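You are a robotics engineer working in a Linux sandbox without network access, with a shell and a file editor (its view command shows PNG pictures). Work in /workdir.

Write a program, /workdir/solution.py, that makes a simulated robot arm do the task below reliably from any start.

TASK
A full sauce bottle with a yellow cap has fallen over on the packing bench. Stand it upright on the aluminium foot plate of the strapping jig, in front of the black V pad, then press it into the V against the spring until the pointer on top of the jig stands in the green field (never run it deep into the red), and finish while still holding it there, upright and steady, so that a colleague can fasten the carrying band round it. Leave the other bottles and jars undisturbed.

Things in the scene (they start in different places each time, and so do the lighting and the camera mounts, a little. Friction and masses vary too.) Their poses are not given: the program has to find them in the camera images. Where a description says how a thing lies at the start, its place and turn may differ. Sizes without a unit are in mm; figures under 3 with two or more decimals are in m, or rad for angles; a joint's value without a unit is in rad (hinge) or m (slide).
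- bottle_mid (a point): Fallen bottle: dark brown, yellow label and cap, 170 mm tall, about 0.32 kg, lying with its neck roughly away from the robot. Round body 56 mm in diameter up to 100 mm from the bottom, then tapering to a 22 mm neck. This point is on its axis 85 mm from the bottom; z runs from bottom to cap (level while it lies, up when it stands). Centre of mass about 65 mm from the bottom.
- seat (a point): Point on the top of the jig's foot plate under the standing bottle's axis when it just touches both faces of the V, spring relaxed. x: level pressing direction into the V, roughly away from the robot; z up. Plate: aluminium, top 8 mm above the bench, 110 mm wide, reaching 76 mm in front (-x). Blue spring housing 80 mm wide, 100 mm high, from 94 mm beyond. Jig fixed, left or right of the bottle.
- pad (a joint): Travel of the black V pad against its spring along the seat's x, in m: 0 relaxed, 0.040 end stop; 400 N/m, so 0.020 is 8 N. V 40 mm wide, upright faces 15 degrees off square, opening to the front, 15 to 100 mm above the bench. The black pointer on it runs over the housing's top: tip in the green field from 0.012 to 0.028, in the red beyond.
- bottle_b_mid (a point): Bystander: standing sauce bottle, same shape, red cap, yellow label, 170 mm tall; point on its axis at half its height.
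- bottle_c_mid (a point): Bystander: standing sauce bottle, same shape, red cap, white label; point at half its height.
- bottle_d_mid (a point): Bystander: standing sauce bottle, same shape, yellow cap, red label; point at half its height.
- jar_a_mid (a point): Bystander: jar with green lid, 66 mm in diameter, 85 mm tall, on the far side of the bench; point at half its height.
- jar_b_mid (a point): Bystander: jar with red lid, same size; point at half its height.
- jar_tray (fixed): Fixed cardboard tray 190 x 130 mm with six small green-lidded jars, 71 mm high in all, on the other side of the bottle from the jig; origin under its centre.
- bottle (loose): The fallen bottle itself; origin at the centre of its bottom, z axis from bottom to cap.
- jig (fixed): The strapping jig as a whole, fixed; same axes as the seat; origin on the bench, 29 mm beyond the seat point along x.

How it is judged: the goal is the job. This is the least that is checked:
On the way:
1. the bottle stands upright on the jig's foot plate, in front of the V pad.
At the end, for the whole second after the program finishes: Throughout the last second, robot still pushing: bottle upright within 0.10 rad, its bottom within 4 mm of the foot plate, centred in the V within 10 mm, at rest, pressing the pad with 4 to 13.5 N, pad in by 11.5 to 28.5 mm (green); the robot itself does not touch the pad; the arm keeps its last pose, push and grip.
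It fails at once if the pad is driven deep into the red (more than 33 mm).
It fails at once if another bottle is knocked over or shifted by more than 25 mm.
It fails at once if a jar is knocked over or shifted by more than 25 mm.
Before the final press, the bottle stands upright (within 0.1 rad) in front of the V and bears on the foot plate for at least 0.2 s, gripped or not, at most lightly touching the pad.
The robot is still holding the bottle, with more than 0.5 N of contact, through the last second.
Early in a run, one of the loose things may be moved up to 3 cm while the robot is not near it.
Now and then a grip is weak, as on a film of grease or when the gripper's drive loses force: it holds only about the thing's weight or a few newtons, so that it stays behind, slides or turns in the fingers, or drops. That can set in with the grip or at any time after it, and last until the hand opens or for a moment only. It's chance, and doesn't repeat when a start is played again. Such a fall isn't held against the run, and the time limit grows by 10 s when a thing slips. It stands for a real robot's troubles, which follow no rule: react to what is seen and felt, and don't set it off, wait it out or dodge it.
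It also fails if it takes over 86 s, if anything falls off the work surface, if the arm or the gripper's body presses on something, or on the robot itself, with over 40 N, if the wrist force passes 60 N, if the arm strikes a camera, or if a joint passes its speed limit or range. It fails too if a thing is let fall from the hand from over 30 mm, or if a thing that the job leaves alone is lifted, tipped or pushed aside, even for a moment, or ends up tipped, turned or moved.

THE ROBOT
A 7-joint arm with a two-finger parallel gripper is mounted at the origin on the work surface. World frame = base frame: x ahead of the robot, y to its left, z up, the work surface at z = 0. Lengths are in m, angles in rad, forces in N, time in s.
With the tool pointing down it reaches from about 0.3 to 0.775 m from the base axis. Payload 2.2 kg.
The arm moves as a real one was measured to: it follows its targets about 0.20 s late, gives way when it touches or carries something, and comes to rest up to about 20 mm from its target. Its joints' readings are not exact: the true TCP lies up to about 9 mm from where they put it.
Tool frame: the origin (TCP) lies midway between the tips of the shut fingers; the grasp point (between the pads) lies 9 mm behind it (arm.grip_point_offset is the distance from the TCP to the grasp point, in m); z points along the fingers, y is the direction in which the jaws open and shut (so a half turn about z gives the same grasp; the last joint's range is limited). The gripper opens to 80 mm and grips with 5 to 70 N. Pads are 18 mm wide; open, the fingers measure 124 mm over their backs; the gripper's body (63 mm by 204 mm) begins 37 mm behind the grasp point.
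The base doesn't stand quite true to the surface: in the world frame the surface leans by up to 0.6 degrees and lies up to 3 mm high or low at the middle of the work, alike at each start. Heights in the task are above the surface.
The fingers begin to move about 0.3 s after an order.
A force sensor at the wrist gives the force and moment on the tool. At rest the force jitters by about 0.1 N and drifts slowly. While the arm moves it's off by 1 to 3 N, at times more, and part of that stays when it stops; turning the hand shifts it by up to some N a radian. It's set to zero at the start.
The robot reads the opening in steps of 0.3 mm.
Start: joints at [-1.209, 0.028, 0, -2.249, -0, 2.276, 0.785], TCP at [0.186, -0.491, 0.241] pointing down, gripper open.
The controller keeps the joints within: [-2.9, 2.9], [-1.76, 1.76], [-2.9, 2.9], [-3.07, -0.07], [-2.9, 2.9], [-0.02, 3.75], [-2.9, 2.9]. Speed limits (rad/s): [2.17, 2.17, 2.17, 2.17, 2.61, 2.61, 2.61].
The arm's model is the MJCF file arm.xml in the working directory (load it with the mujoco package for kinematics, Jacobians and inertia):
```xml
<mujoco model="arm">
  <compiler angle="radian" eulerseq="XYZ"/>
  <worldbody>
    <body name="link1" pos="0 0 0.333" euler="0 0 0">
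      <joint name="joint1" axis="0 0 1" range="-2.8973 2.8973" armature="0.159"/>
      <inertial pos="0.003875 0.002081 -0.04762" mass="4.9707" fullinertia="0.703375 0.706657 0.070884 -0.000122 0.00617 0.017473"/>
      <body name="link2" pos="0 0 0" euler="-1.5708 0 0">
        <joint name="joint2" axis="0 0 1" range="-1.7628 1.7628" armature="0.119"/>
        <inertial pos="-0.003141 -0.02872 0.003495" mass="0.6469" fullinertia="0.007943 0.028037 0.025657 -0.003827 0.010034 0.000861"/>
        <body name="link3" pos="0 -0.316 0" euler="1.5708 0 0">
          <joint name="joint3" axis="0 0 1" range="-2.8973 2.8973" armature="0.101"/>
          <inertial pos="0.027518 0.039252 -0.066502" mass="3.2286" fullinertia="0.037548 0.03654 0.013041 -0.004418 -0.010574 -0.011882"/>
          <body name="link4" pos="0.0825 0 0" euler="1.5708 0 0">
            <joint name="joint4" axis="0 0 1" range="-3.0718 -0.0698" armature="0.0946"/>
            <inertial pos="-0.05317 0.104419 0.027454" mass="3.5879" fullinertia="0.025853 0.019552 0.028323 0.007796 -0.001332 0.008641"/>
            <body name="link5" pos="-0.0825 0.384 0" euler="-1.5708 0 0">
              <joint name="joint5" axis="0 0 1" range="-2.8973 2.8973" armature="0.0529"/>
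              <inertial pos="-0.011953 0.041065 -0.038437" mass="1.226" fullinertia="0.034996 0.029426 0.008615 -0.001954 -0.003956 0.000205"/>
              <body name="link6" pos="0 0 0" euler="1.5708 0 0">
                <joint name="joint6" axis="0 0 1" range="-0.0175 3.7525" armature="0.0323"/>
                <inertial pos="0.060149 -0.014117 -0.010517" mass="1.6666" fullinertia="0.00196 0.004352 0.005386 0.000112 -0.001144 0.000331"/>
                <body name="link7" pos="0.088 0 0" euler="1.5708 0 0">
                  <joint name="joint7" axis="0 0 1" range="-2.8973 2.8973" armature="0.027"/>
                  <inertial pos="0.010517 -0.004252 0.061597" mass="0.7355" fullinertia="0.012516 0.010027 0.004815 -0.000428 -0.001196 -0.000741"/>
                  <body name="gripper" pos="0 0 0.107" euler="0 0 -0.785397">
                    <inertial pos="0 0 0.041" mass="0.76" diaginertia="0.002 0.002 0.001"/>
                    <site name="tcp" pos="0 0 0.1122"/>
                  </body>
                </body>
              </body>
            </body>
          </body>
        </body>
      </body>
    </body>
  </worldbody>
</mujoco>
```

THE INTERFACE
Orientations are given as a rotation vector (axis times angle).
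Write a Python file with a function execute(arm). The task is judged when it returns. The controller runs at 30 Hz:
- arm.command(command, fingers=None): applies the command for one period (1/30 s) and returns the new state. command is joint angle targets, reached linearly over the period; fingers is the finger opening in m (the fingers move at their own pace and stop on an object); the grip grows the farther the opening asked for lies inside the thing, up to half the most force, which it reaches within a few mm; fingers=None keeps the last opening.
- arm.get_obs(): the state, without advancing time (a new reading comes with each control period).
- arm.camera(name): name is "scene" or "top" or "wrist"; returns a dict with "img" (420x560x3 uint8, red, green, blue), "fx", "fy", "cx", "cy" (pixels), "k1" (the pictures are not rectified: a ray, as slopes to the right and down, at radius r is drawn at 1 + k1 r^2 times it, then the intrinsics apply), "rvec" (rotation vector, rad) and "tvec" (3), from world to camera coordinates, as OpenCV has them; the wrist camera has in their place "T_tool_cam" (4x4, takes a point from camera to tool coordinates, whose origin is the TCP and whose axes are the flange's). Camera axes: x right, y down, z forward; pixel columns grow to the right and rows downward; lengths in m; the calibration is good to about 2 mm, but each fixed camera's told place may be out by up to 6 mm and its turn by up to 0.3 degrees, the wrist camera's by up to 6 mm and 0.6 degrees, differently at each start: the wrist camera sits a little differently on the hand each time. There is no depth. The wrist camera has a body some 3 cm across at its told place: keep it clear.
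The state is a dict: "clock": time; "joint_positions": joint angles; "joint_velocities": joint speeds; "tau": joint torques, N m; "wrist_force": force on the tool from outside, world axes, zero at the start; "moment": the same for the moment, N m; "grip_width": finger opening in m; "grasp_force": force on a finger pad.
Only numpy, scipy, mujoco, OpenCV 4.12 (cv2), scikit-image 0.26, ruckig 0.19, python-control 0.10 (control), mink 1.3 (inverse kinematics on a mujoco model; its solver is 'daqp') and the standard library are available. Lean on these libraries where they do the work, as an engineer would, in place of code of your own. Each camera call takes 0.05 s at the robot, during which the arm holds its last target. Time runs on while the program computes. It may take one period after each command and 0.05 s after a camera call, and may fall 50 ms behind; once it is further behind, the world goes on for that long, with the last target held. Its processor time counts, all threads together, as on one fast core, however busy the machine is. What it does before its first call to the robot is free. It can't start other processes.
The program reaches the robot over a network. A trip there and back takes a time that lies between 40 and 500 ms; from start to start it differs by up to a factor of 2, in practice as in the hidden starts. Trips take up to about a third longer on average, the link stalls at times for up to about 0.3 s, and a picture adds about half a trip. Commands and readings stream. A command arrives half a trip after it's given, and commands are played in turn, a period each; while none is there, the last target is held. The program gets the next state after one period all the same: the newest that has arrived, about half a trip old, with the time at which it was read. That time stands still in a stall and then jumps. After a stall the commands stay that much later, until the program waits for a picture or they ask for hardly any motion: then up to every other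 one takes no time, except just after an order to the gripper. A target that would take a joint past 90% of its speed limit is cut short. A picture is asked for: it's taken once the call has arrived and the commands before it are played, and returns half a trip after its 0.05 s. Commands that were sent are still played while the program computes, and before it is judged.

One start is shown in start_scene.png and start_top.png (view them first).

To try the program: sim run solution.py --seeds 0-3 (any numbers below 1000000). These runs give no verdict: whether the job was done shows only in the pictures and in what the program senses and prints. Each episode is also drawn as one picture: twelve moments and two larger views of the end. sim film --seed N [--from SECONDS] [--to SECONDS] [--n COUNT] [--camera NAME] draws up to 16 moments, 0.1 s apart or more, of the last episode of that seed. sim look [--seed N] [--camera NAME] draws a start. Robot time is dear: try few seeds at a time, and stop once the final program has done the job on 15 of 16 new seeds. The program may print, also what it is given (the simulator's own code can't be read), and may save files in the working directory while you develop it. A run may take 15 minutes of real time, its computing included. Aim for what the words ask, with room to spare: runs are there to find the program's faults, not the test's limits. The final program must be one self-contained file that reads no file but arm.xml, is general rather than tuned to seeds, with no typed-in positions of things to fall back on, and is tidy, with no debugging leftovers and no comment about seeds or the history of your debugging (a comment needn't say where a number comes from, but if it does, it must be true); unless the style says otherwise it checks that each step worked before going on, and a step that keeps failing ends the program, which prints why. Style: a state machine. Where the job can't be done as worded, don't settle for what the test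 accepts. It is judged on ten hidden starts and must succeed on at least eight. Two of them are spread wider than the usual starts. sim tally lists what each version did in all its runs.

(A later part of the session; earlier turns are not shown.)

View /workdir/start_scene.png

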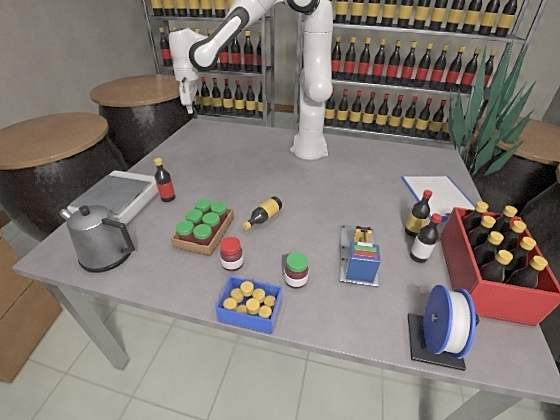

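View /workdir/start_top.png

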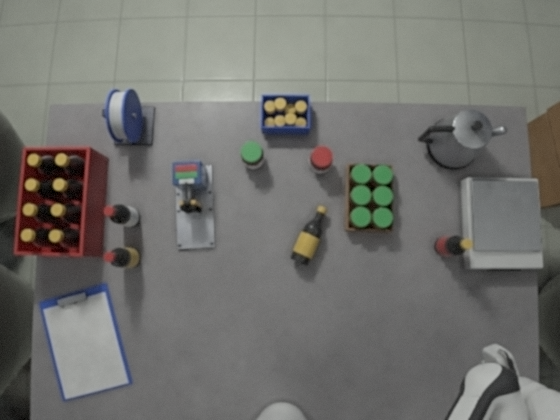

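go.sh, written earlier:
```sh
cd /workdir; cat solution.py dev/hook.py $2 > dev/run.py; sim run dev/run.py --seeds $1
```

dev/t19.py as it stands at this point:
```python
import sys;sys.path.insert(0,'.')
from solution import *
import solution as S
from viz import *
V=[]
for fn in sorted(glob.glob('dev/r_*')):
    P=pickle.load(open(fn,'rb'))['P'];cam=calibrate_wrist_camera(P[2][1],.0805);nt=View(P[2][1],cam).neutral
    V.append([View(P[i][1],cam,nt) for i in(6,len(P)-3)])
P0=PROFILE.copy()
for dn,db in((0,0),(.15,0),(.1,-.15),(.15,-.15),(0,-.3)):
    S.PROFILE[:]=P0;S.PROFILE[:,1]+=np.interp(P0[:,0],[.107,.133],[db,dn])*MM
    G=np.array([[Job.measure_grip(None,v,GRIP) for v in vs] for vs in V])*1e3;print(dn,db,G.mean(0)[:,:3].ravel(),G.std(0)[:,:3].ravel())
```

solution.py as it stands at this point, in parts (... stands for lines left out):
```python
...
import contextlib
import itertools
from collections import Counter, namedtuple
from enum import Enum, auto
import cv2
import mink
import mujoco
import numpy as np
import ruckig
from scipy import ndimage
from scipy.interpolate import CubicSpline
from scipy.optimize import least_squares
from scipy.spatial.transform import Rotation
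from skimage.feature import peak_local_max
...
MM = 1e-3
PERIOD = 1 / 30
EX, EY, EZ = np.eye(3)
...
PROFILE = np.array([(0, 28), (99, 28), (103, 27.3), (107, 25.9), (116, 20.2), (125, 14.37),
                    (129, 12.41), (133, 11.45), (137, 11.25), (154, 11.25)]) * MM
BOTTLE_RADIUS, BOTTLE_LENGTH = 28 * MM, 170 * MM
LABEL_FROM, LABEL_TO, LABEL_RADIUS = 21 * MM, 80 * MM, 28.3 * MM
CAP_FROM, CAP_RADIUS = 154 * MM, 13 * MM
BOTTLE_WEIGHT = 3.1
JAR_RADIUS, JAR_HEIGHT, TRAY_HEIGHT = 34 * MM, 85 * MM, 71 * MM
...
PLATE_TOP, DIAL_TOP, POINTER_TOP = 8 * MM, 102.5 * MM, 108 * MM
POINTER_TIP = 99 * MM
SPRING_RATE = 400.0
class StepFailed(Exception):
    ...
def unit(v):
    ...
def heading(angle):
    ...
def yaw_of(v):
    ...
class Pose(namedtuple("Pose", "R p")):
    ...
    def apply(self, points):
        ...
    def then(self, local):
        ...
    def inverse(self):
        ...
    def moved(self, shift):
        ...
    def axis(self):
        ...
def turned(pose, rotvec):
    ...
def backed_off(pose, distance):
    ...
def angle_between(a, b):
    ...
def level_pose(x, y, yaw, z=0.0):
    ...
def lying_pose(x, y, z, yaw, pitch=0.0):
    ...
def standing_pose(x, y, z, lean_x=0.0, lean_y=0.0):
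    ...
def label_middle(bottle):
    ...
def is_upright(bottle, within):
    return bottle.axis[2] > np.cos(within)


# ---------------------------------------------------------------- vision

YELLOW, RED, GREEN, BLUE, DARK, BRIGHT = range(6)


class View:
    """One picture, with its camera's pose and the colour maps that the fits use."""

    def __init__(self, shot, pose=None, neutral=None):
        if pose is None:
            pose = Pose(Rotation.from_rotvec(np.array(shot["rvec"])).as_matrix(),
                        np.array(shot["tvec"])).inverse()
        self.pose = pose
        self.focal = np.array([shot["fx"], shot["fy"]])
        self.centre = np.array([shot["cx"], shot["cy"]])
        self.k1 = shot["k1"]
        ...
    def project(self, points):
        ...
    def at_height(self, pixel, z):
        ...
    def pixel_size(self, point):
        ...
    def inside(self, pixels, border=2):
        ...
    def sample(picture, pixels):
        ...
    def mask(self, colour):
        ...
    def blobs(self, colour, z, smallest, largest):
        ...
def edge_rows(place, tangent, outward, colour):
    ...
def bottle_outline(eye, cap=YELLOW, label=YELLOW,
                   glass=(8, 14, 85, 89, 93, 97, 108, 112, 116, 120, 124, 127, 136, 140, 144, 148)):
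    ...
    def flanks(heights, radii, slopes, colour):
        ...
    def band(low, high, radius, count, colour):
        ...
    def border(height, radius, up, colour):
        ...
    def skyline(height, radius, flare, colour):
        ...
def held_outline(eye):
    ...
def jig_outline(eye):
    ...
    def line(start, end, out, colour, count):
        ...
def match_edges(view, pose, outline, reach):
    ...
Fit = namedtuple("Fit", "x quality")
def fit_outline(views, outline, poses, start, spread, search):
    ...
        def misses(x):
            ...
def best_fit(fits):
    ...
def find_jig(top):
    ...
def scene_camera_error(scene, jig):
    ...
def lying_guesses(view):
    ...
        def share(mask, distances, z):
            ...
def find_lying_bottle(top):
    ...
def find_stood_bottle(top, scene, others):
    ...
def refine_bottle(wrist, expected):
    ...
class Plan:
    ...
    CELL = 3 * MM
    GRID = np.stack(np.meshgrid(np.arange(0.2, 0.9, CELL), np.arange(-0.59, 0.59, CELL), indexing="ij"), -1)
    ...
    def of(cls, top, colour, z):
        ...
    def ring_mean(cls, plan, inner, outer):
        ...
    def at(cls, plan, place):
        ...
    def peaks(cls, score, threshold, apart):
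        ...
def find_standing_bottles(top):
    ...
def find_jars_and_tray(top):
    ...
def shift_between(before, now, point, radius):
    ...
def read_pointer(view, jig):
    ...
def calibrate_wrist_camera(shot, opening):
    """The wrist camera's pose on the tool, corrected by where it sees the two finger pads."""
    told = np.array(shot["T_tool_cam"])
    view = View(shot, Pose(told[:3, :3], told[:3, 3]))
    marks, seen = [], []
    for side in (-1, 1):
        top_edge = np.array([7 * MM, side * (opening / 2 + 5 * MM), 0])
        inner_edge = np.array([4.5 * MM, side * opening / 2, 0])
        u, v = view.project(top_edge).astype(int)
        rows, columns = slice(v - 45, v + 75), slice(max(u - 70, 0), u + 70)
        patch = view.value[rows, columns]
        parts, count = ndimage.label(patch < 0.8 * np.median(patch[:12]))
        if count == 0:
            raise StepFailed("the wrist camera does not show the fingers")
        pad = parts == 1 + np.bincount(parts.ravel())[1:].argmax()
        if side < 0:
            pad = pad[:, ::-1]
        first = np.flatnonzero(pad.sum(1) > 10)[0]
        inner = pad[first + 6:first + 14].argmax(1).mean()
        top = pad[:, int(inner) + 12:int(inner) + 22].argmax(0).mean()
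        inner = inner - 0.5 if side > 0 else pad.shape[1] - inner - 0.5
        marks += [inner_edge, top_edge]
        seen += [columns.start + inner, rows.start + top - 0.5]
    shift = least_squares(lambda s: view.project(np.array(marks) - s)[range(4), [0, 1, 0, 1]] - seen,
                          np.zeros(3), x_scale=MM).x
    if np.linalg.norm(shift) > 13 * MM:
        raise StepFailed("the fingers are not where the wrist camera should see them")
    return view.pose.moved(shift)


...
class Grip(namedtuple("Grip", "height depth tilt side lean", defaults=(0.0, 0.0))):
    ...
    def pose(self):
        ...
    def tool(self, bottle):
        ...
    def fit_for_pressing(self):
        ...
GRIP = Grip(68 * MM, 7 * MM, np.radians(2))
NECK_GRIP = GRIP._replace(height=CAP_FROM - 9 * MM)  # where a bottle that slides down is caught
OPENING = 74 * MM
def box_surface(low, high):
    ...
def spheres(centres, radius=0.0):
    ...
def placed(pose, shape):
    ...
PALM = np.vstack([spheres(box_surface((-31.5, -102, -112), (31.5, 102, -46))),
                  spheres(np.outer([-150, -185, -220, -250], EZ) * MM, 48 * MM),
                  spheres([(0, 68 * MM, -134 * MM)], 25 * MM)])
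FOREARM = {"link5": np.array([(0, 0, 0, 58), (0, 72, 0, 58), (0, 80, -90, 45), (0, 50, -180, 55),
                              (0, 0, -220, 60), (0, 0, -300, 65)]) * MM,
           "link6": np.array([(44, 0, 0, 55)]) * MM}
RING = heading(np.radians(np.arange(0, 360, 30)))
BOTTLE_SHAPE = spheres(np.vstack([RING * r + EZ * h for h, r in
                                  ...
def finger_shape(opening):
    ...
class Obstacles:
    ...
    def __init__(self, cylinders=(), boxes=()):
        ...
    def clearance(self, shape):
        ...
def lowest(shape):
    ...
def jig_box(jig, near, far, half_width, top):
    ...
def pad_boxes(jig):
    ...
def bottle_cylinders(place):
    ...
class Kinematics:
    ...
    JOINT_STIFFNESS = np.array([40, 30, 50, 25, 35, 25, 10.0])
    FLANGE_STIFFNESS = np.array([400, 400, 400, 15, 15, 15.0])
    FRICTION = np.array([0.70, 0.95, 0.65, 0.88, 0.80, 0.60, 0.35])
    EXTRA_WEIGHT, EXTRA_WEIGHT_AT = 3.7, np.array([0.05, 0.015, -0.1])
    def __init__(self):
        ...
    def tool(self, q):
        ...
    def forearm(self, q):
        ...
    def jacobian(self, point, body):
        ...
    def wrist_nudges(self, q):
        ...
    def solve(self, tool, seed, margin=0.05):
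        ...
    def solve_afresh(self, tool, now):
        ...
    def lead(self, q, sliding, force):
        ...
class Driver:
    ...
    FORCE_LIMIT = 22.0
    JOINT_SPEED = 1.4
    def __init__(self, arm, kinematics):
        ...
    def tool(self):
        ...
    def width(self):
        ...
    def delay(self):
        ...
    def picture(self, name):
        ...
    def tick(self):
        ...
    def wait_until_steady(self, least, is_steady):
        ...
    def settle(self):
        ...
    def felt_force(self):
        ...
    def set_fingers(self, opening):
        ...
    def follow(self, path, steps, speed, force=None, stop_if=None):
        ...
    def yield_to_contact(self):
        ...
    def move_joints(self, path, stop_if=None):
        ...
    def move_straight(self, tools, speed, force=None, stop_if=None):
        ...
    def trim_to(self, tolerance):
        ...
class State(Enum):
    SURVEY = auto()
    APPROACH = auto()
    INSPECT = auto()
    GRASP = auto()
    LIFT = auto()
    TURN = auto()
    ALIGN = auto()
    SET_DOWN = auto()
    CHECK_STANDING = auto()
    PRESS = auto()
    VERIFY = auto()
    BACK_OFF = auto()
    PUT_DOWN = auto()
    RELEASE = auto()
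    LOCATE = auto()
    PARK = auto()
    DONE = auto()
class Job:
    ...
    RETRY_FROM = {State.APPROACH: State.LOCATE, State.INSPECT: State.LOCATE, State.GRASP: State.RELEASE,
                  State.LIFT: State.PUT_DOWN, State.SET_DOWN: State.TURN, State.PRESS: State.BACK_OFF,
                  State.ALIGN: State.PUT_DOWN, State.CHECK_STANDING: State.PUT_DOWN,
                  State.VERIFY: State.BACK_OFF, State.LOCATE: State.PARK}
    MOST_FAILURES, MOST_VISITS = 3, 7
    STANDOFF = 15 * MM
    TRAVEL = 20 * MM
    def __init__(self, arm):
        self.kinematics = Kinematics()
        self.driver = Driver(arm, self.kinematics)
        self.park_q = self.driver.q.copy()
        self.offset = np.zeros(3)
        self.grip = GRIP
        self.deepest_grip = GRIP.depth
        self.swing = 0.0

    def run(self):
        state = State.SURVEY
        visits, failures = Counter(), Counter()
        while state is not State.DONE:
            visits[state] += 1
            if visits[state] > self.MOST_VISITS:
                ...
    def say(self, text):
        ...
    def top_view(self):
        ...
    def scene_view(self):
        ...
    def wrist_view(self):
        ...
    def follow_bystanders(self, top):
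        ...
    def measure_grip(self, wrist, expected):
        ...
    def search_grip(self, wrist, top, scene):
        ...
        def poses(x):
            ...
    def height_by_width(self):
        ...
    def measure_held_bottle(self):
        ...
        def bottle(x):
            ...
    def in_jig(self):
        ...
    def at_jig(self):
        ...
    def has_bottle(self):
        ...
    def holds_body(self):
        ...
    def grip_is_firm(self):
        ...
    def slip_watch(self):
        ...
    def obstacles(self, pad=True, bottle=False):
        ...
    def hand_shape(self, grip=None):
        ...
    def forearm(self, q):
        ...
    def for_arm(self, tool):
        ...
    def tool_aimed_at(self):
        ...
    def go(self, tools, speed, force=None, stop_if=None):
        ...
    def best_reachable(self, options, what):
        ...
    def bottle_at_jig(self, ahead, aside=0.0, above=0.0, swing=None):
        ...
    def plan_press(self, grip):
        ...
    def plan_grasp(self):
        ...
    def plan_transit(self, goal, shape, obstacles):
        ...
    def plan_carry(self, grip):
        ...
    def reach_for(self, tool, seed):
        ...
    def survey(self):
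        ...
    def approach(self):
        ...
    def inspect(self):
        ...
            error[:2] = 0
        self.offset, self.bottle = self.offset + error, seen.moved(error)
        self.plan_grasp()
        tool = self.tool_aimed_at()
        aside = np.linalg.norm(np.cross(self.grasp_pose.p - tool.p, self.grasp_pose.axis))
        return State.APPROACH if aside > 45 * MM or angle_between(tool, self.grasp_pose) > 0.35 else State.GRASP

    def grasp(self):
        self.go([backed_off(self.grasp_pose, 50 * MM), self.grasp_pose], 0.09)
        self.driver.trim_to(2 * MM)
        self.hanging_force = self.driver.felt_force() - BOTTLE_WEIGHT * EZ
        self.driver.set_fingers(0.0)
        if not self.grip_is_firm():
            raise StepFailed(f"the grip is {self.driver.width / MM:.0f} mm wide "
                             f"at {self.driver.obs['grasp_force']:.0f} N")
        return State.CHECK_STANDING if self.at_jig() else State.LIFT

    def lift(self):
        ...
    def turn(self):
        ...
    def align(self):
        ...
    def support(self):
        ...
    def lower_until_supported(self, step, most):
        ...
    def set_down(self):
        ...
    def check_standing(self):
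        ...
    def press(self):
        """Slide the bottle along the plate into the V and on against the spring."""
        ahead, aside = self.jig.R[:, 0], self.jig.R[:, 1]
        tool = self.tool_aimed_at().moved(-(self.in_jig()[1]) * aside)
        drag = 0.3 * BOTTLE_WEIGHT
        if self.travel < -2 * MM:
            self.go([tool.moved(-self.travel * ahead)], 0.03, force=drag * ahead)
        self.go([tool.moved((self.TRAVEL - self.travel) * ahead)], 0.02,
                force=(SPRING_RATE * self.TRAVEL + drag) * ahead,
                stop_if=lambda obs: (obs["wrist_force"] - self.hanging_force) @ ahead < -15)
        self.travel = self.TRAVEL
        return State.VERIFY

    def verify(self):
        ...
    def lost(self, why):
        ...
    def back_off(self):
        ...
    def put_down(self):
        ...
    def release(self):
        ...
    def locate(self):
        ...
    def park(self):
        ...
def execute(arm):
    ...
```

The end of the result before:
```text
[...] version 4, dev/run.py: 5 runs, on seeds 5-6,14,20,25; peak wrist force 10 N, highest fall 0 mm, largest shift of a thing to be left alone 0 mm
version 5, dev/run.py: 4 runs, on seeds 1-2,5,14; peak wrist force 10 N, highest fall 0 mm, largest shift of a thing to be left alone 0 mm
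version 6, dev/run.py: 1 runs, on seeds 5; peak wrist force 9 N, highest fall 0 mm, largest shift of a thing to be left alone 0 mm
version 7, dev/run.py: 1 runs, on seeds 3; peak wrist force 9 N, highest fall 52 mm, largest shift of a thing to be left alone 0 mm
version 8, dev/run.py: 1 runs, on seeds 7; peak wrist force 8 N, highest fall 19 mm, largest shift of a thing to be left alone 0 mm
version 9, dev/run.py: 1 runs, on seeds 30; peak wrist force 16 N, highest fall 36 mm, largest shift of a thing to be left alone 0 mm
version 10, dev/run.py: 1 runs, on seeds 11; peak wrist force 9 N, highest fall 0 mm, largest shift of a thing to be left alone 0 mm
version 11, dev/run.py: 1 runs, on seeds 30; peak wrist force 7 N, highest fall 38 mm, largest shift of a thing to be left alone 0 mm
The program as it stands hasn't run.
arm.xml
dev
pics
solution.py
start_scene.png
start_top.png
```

```bash
cd /workdir && cp solution.py dev/solution_before_tidy.py && python - <<'E'
s=open('solution.py').read()
def rep(a,b):
    global s
    assert s.count(a)==1,a
    s=s.replace(a,b)
rep('''    """One picture, with its camera's pose and the colour maps that the fits use."""
''','''    """One picture, with its camera's pose and the colour maps that the fits use.

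    The white balance takes the picture's median colour for grey, unless neutral gives that colour.
    """
''')
rep('''        if count == 0:
            raise StepFailed("the wrist camera does not show the fingers")
        pad = parts == 1 + np.bincount(parts.ravel())[1:].argmax()
''','''        pad = parts == 1 + np.bincount(parts.ravel(), minlength=2)[1:].argmax()
        if pad.sum(1).max() <= 10:
            raise StepFailed("the wrist camera does not show the fingers")
''')
rep("parts, count = ndimage.label(","parts, _ = ndimage.label(")
rep('''        self.offset = np.zeros(3)
        self.grip = GRIP
        self.deepest_grip = GRIP.depth
        self.swing = 0.0
''','''        self.offset = np.zeros(3)
        # Found by the survey.
        self.wrist_camera = self.wrist_neutral = self.scene_error = self.earlier_scene = None
        self.jig = self.bottle = self.tray = None
        self.jars, self.bystanders = [], []
        # Planned or measured on the way.
        self.grasp_pose = self.look_distance = None
        self.grip, self.deepest_grip = GRIP, GRIP.depth
        self.swing = self.travel = 0.0
        self.hanging_force = np.zeros(3)
''')
rep('''    def grasp(self):
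''','''    def grasp(self):
        """Move in round the bottle, shut the fingers and check the grip."""
''')
rep("tool = self.tool_aimed_at().moved(-(self.in_jig()[1]) * aside)","tool = self.tool_aimed_at().moved(-self.in_jig()[1] * aside)")
open('solution.py','w').write(s)
E
python -c "import solution" && time sim run solution.py --seeds 100-103
```

```text
seed 100: ran (30.3 s, 1.07 s of it while the program computed)
  peaks (forces smoothed over 0.04 s; joint_speed as a share of its limit): {'wrist_N': 6.93, 'joint_speed': 0.68}
  printed:
      0.0 s  SURVEY
      1.3 s  APPROACH
      4.0 s  INSPECT
      5.6 s  GRASP
      9.3 s  LIFT
     12.2 s  TURN
     16.8 s  ALIGN
     18.4 s  SET_DOWN
     21.9 s  CHECK_STANDING
     23.4 s  PRESS
     27.1 s  VERIFY
     28.7 s  pad in by 17.6 mm (pointer [12.5 19.5], bottle 17.8), push 7.0 N, support 4.4 N, 0.9 mm off centre, 2.4 mm up, tilt 0.032 rad
     28.7 s  done: the bottle is held in the V with the pointer in the green field
seed 101: ran (34.38 s, 1.31 s of it while the program computed)
  peaks (forces smoothed over 0.04 s; joint_speed as a share of its limit): {'wrist_N': 9.83, 'joint_speed': 0.67}
  printed:
      0.0 s  SURVEY
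      1.1 s  APPROACH
      5.2 s  INSPECT
      6.5 s  GRASP
     10.2 s  LIFT
     12.8 s  TURN
     18.1 s  ALIGN
     19.5 s  SET_DOWN
     24.2 s  CHECK_STANDING
     25.5 s  PRESS
     29.2 s  VERIFY
     30.4 s  pad in by 23.5 mm (pointer [22. 27.], bottle 20.9), push 10.0 N, support 3.9 N, 0.6 mm off centre, -0.8 mm up, tilt 0.004 rad
     30.4 s  PRESS
     31.7 s  VERIFY
     32.9 s  pad in by 21.6 mm (pointer [22.  27.5], bottle 21.1), push 7.3 N, support 2.8 N, 0.7 mm off centre, -0.6 mm up, tilt 0.002 rad
     32.9 s  done: the bottle is held in the V with the pointer in the green field
seed 102: ran (29.11 s, 1.09 s of it while the program computed)
  peaks (forces smoothed over 0.04 s; joint_speed as a share of its limit): {'wrist_N': 9.94, 'joint_speed': 0.68}
  printed:
      0.0 s  SURVEY
      0.9 s  APPROACH
      3.4 s  INSPECT
      4.5 s  GRASP
      8.1 s  LIFT
     10.6 s  TURN
     15.1 s  ALIGN
     16.3 s  SET_DOWN
     19.5 s  CHECK_STANDING
     20.6 s  PRESS
     24.1 s  VERIFY
     25.2 s  pad in by 24.1 mm (pointer [24.  26.5], bottle 20.0), push 9.7 N, support 5.2 N, -0.0 mm off centre, -0.2 mm up, tilt 0.024 rad
     25.2 s  PRESS
     26.5 s  VERIFY
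     27.6 s  pad in by 22.3 mm (pointer [23.5 25. ], bottle 21.1), push 7.9 N, support 5.1 N, -0.6 mm off centre, 0.7 mm up, tilt 0.011 rad
     27.6 s  done: the bottle is held in the V with the pointer in the green field
seed 103: ran (29.83 s, 1.37 s of it while the program computed)
  peaks (forces smoothed over 0.04 s; joint_speed as a share of its limit): {'wrist_N': 9.88, 'joint_speed': 0.67}
  printed:
      0.0 s  SURVEY
      1.1 s  APPROACH
      3.9 s  INSPECT
      5.4 s  GRASP
      9.2 s  LIFT
     12.0 s  TURN
     16.3 s  ALIGN
     17.9 s  SET_DOWN
     21.6 s  CHECK_STANDING
     23.0 s  PRESS
     26.8 s  VERIFY
     28.3 s  pad in by 22.1 mm (pointer [19.5 27. ], bottle 19.6), push 9.8 N, support 4.2 N, 0.1 mm off centre, -2.4 mm up, tilt 0.036 rad
     28.3 s  done: the bottle is held in the V with the pointer in the green field
seed 100 drawn, picture: /workdir/pics/film_29_100.png
seed 101 drawn, picture: /workdir/pics/film_29_101.png
seed 102 drawn, picture: /workdir/pics/film_29_102.png
seed 103 drawn, picture: /workdir/pics/film_29_103.png
4 run

real	0m57.570s
user	0m0.062s
sys	0m0.008s
```

View /workdir/pics/film_29_101.png

View /workdir/pics/film_29_100.png

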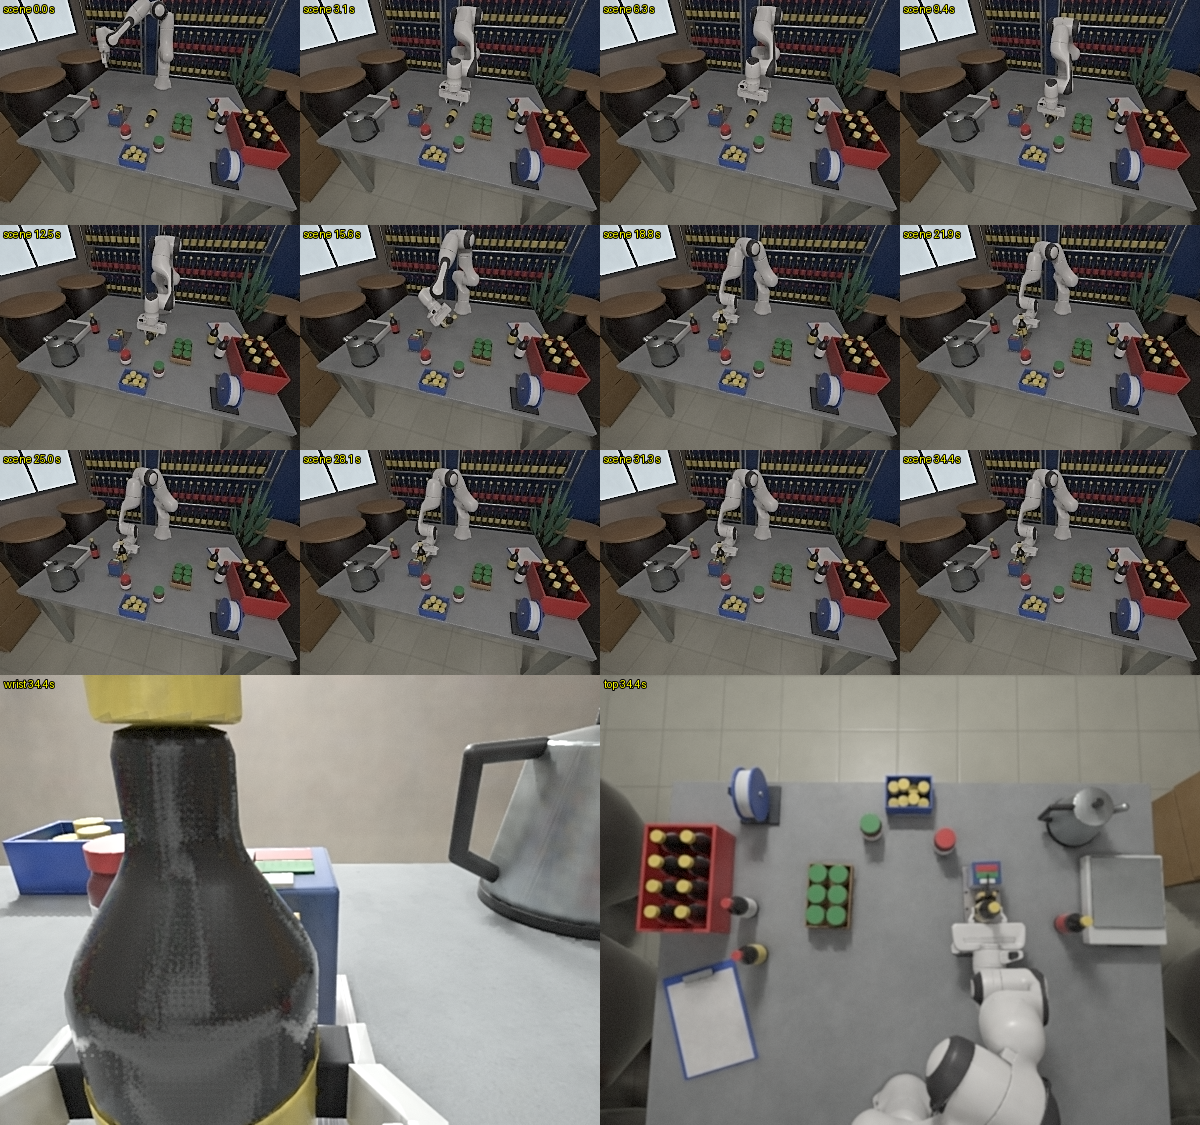

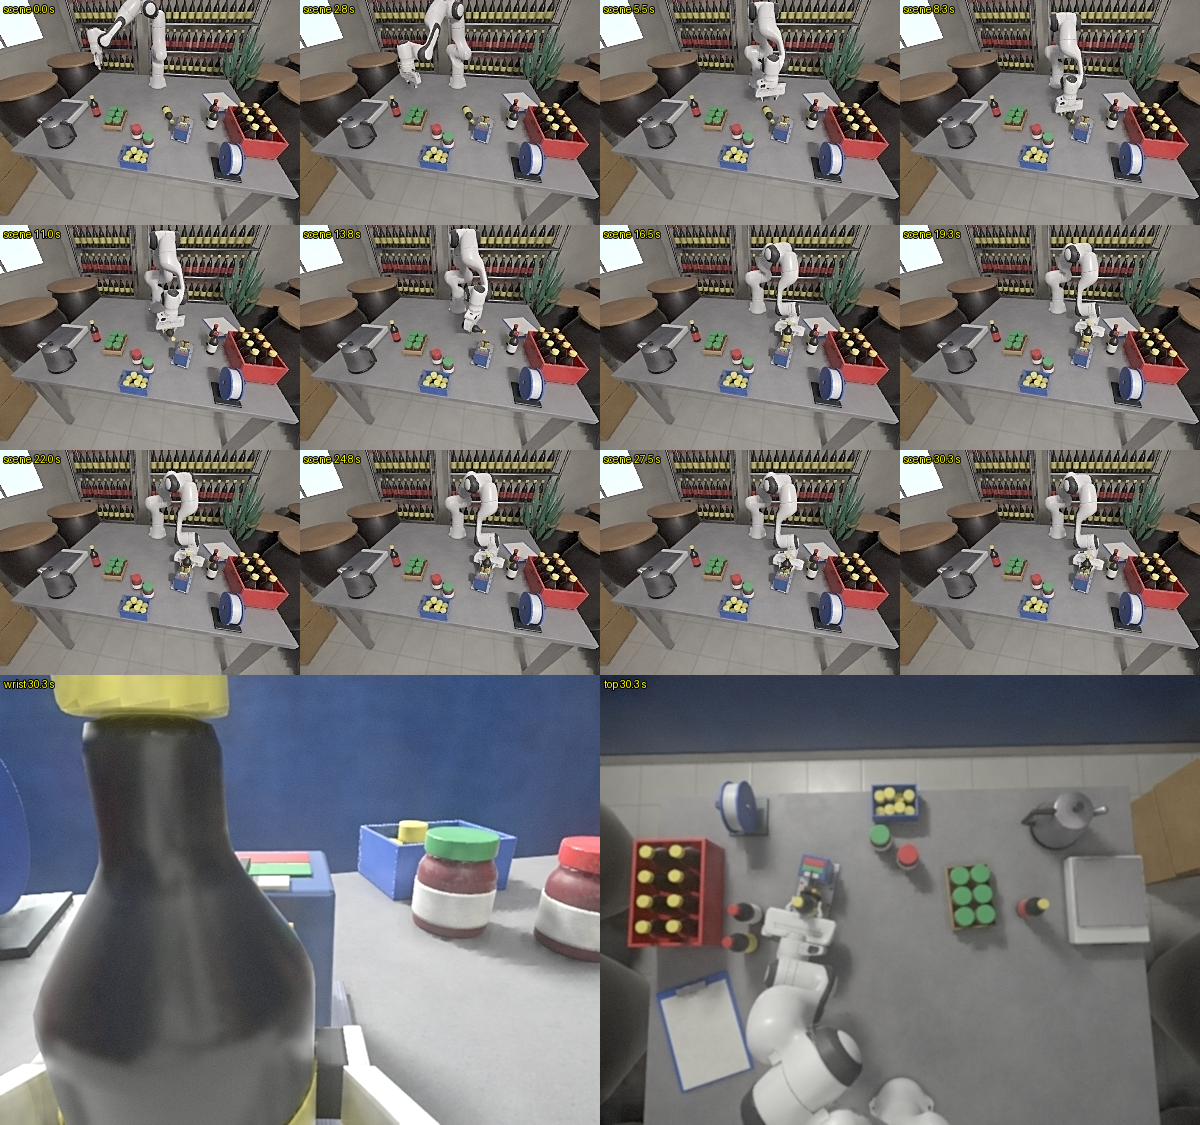

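```bash
cd /workdir && cat > dev/dial.py <<'E'
import sys,glob,cv2,numpy as np
out=[]
for s in sys.argv[1:]:
    f=sorted(glob.glob(f'pics/film_*_{s}.png'),key=lambda p:int(p.split('_')[1]))[-1]
    im=cv2.imread(f)[675:,600:]
    b,g,r=cv2.split(im.astype(np.float32))
    R=cv2.blur((r-np.maximum(g,b)>30).astype(np.float32),(19,19));G=cv2.blur((g-np.maximum(r,b)>15).astype(np.float32),(19,19));B=cv2.blur((b-(r+g)/2>20).astype(np.float32),(31,31))
    sc=R*G*B; sc[:150]=0; sc[:,:120]=0
    y,x=np.unravel_index(sc.argmax(),sc.shape)
    c=cv2.resize(im[y-18:y+42,x-30:x+30],(360,360),interpolation=cv2.INTER_CUBIC)
    c=np.clip(c*1.5,0,255).astype(np.uint8)
    cv2.putText(c,s,(4,20),0,0.7,(0,255,255),2); out.append(c)
while len(out)%4: out.append(out[0]*0)
cv2.imwrite('dev/m.png',np.vstack([np.hstack(out[i:i+4]) for i in range(0,len(out),4)]))
E
python dev/dial.py 100 101 102 103
```

View /workdir/dev/m.png

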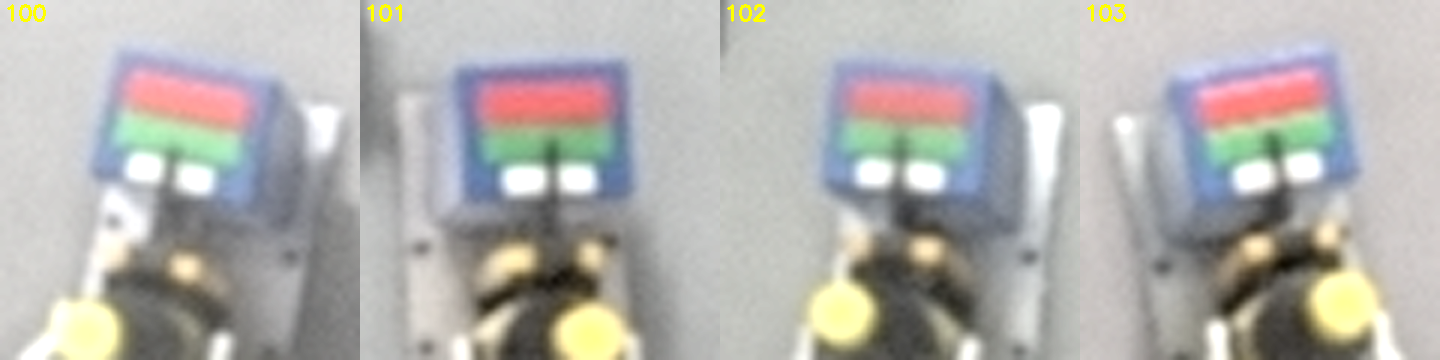

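```bash
cd /workdir && sim run solution.py --seeds 104-109 | grep -vE "^ +[0-9.]+ s  (SURVEY|INSPECT|ALIGN|VERIFY)$"; python dev/dial.py 104 105 106 107 108 109
```

View /workdir/dev/m.png

```text
seed 104: ran (30.57 s, 1.41 s of it while the program computed)
  peaks (forces smoothed over 0.04 s; joint_speed as a share of its limit): {'wrist_N': 9.06, 'joint_speed': 0.64}
  printed:
      1.3 s  APPROACH
      5.5 s  GRASP
      9.2 s  LIFT
     12.2 s  TURN
     18.5 s  SET_DOWN
     22.0 s  CHECK_STANDING
     23.6 s  PRESS
     29.0 s  pad in by 21.7 mm (pointer [19.5 24. ], bottle 20.9), push 9.0 N, support 5.1 N, 0.1 mm off centre, 1.8 mm up, tilt 0.012 rad
     29.0 s  done: the bottle is held in the V with the pointer in the green field
seed 105: ran (35.36 s, 1.26 s of it while the program computed)
  peaks (forces smoothed over 0.04 s; joint_speed as a share of its limit): {'wrist_N': 11.22, 'joint_speed': 0.65}
  printed:
      1.4 s  APPROACH
      6.0 s  GRASP
      9.8 s  LIFT
     12.8 s  TURN
     19.5 s  SET_DOWN
     23.1 s  CHECK_STANDING
     24.9 s  PRESS
     30.5 s  pad in by 24.7 mm (pointer [24.  25.5], bottle 19.8), push 10.3 N, support 7.2 N, -0.1 mm off centre, 3.7 mm up, tilt 0.053 rad
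     30.5 s  PRESS
     33.7 s  pad in by 21.3 mm (pointer [23.  23.5], bottle 17.2), push 7.8 N, support 7.0 N, 0.2 mm off centre, 2.7 mm up, tilt 0.054 rad
     33.7 s  done: the bottle is held in the V with the pointer in the green field
seed 106: ran (31.02 s, 1.48 s of it while the program computed)
  peaks (forces smoothed over 0.04 s; joint_speed as a share of its limit): {'wrist_N': 9.01, 'joint_speed': 0.68}
  printed:
      1.4 s  APPROACH
      5.6 s  GRASP
     10.2 s  LIFT
     13.0 s  TURN
     19.1 s  SET_DOWN
     22.8 s  CHECK_STANDING
     24.2 s  PRESS
     29.4 s  pad in by 19.5 mm (pointer [19. 20.], bottle 14.8), push 8.9 N, support 3.8 N, -1.0 mm off centre, 0.5 mm up, tilt 0.056 rad
     29.4 s  done: the bottle is held in the V with the pointer in the green field
seed 107: ran (33.59 s, 1.14 s of it while the program computed)
  peaks (forces smoothed over 0.04 s; joint_speed as a share of its limit): {'wrist_N': 8.76, 'joint_speed': 0.67}
  printed:
      1.4 s  APPROACH
      6.4 s  GRASP
     11.1 s  LIFT
     14.0 s  TURN
     20.7 s  SET_DOWN
     25.0 s  CHECK_STANDING
     26.6 s  PRESS
     32.0 s  pad in by 21.4 mm (pointer [19. 22.], bottle 21.2), push 8.6 N, support 4.2 N, -0.9 mm off centre, 1.4 mm up, tilt 0.015 rad
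     32.0 s  done: the bottle is held in the V with the pointer in the green field
seed 108: ran (30.81 s, 0.95 s of it while the program computed)
  peaks (forces smoothed over 0.04 s; joint_speed as a share of its limit): {'wrist_N': 9.0, 'joint_speed': 0.67}
  printed:
      1.1 s  APPROACH
      5.8 s  GRASP
     10.2 s  LIFT
     12.9 s  TURN
     19.0 s  SET_DOWN
     23.0 s  CHECK_STANDING
     24.3 s  PRESS
     29.3 s  pad in by 20.5 mm (pointer [20. 17.], bottle 21.0), push 9.1 N, support 3.9 N, 0.1 mm off centre, 0.4 mm up, tilt 0.004 rad
     29.3 s  done: the bottle is held in the V with the pointer in the green field
seed 109: ran (54.73 s, 1.9 s of it while the program computed)
  peaks (forces smoothed over 0.04 s; joint_speed as a share of its limit): {'wrist_N': 10.15, 'joint_speed': 0.66}
  printed:
      1.3 s  APPROACH
      5.7 s  GRASP
      9.6 s  LIFT
     12.5 s  TURN
     18.8 s  SET_DOWN
     22.4 s  CHECK_STANDING
     24.0 s  PRESS
     29.6 s  pad in by 24.2 mm (pointer [23.5 27. ], bottle 20.2), push 9.9 N, support 5.2 N, -1.0 mm off centre, 0.3 mm up, tilt 0.035 rad
     29.6 s  PRESS
     32.6 s  pad in by 20.3 mm (pointer [21. 24.], bottle 17.1), push 7.9 N, support 4.9 N, -0.8 mm off centre, 0.1 mm up, tilt 0.039 rad
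     32.6 s  a finger is too close to the pad
     32.6 s  BACK_OFF
     34.9 s  RELEASE
     37.9 s  APPROACH
     39.7 s  GRASP
     42.9 s  CHECK_STANDING
     44.6 s  PRESS
     50.1 s  pad in by 23.9 mm (pointer [23.  26.5], bottle 17.9), push 9.9 N, support 3.8 N, 0.5 mm off centre, 0.5 mm up, tilt 0.050 rad
     50.1 s  PRESS
     53.1 s  pad in by 20.2 mm (pointer [21.  21.5], bottle 16.9), push 7.8 N, support 3.2 N, 0.3 mm off centre, 0.5 mm up, tilt 0.049 rad
     53.1 s  done: the bottle is held in the V with the pointer in the green field
seed 104 drawn, picture: /workdir/pics/film_35_104.png
seed 105 drawn, picture: /workdir/pics/film_35_105.png
seed 106 drawn, picture: /workdir/pics/film_35_106.png
seed 107 drawn, picture: /workdir/pics/film_35_107.png
seed 108 drawn, picture: /workdir/pics/film_35_108.png
seed 109 drawn, picture: /workdir/pics/film_35_109.png
6 run
```

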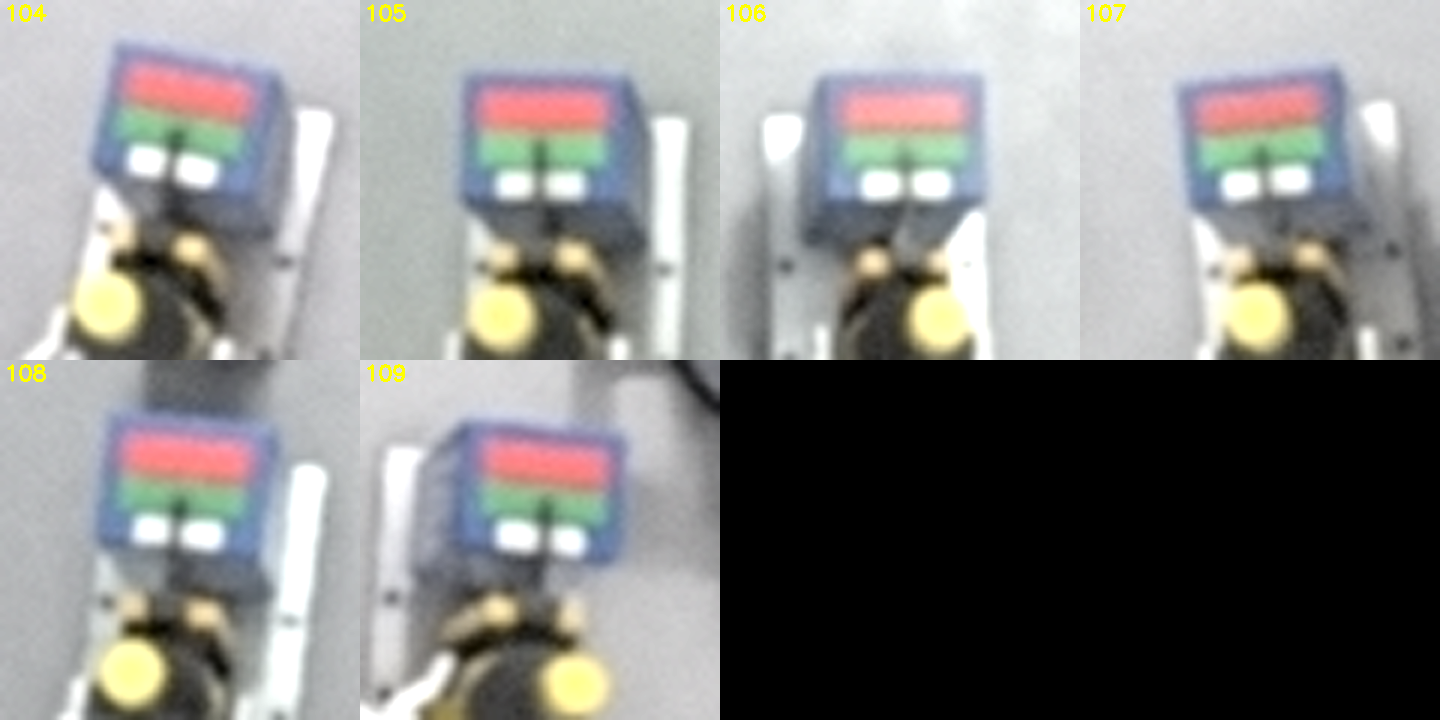

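View /workdir/pics/film_35_109.png

```bash
cd /workdir && cat dev/go.sh dev/hook*.py dev/show.py; ls dev
```

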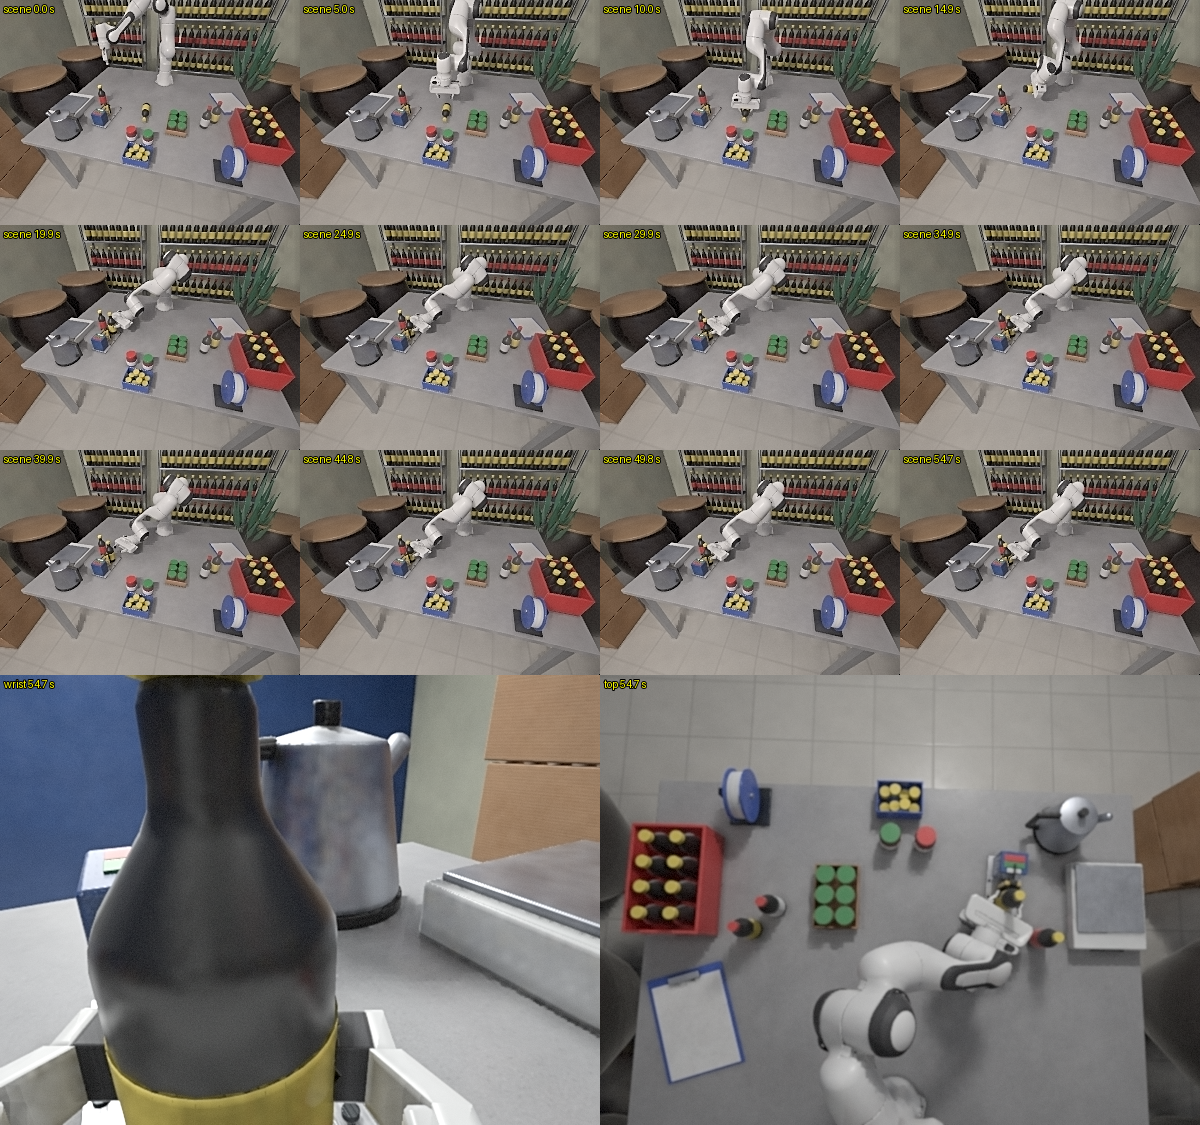

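```text
cd /workdir; cat solution.py dev/hook.py $2 > dev/run.py; sim run dev/run.py --seeds $1


# ---- dev recorder
def execute(arm):
    import pickle,time,traceback
    rec={'L':[],'P':[],'F':[]}
    class A:
        def command(s,c,f=None):
            f=inject(job,f);o=arm.command(c,f);rec['L'].append((np.array(c),o,job.driver.q.copy()));return o
        def get_obs(s):return arm.get_obs()
        def camera(s,n):
            x=arm.camera(n);rec['P'].append((n,x,arm.get_obs()));return x
    job=Job(A());r=lambda v,k=1e3:np.round(np.array(v)*k,1).tolist()
    global fit_outline
    fo=fit_outline
    def fo2(views,outline,poses,*a):
        f=fo(views,outline,poses,*a);rec['F'].append((len(rec['P']),f.quality,[(tuple(v.pose),tuple(p)) for v,p in zip(views,poses(f.x))],outline is jig_outline));Q.append(round(f.quality,2));return f
    Q=[];fit_outline=fo2
    say=job.say
    def say2(t):
        if t.isupper() and hasattr(job,'jig'):
            d=job.driver;job.state=t;job.t0=d.obs['clock']
            t+=f"  | grip {r(job.grip)} off {r(job.offset)} err {r(d.tool.p-job.kinematics.tool(d.q).p)} F {r(d.obs['wrist_force'],1)} w {r(d.width)} gf {d.obs['grasp_force']:.0f}"
            if job.bottle is not None and abs(job.driver.q[4])>1:t+=f" jig {r(job.in_jig())} sw {np.degrees(job.swing):.0f}"
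            t+=f" Q {Q[-4:]}";Q.clear()
        if t.startswith('done'):t+=f' grip {r(job.grip)} Q {Q[-3:]}'
        say(t)
    job.say=say2
    try:job.run()
    except Exception:print(traceback.format_exc())
    rec['jig']=tuple(job.jig);fn='dev/r_%d_%d.pkl'%(job.jig.p[0]*1e3,job.jig.p[1]*1e3);print(fn,'delay',job.driver.delay);pickle.dump(rec,open(fn,'wb'))
def inject(job,f):return f
import sys;sys.path.insert(0,'.');sys.path.insert(0,'dev')
from solution import *
from viz import *
rec=pickle.load(open(sys.argv[1],'rb'));P=rec['P'];jig=Pose(*rec['jig']);ims=[]
lo=int(sys.argv[2]) if len(sys.argv)>2 else 3
for i,(n,x,o) in enumerate(P):
    if i<lo:continue
    best=None
    for k,q,vs,isj in rec['F']:
        if isj or not i<k<=i+3:continue
        for vp,p in vs:
            kind='top' if vp[1][2]>1 else 'scene' if vp[1][0]>1 else 'wrist'
            if kind==n and (kind=='wrist' or len(vs)>1) and (best is None or q>best[0]):best=q,vp,p
    if best is None:continue
    v=View(x,Pose(*best[1]));b=Pose(*best[2])
    if n=='wrist':I=draw(v,[(b,bottle_outline)],1)
    else:
        u=v.project(b.p+[.04,0,.07]).astype(int).clip([70,53],[489,366]);I=draw(v,[(b,bottle_outline),(jig,jig_outline)],4,(u[0]-70,u[0]+70,u[1]-52,u[1]+53))
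    cv2.putText(I,'%d %s %.1f q%.2f'%(i,n,o['clock'],best[0]),(5,18),0,.6,(0,255,255),2);ims.append(I)
ims=ims[:12]
while len(ims)%3:ims.append(ims[0]*0)
cv2.imwrite('dev/m.png',np.vstack([np.hstack(ims[i:i+3]) for i in range(0,len(ims),3)]))
dial.py
ed.py
fuzz.py
go.sh
hook.py
inj_drop.py
inj_neck.py
inj_put.py
inj_slide.py
k.py
m.png
m1.png
m2.png
p0_1799217175942.pkl
p0_1799217176679.pkl
p0_1799217178307.pkl
p0_1799217178476.pkl
p0_1799217183845.pkl
p0_1799217184463.pkl
p0_1799217187150.pkl
p0_1799217188600.pkl
p1.pkl
p2.pkl
part1.py
part2.py
plan_test.py
plot.py
probe0.py
probe1.py
probe2.py
r_534_-237.pkl
r_562_200.pkl
r_593_-247.pkl
r_603_-334.pkl
r_608_-294.pkl
r_615_-303.pkl
r_622_269.pkl
r_624_200.pkl
replay.py
run.py
show.py
solution_before_tidy.py
t1.py
t10.py
t11.py
t12.py
t13.py
t14.py
t15.py
t16.py
t17.py
t18.py
t19.py
t2.py
t3.py
t4.py
t5.py
t6.py
t7.py
t8.py
t9.py
viz.py
```

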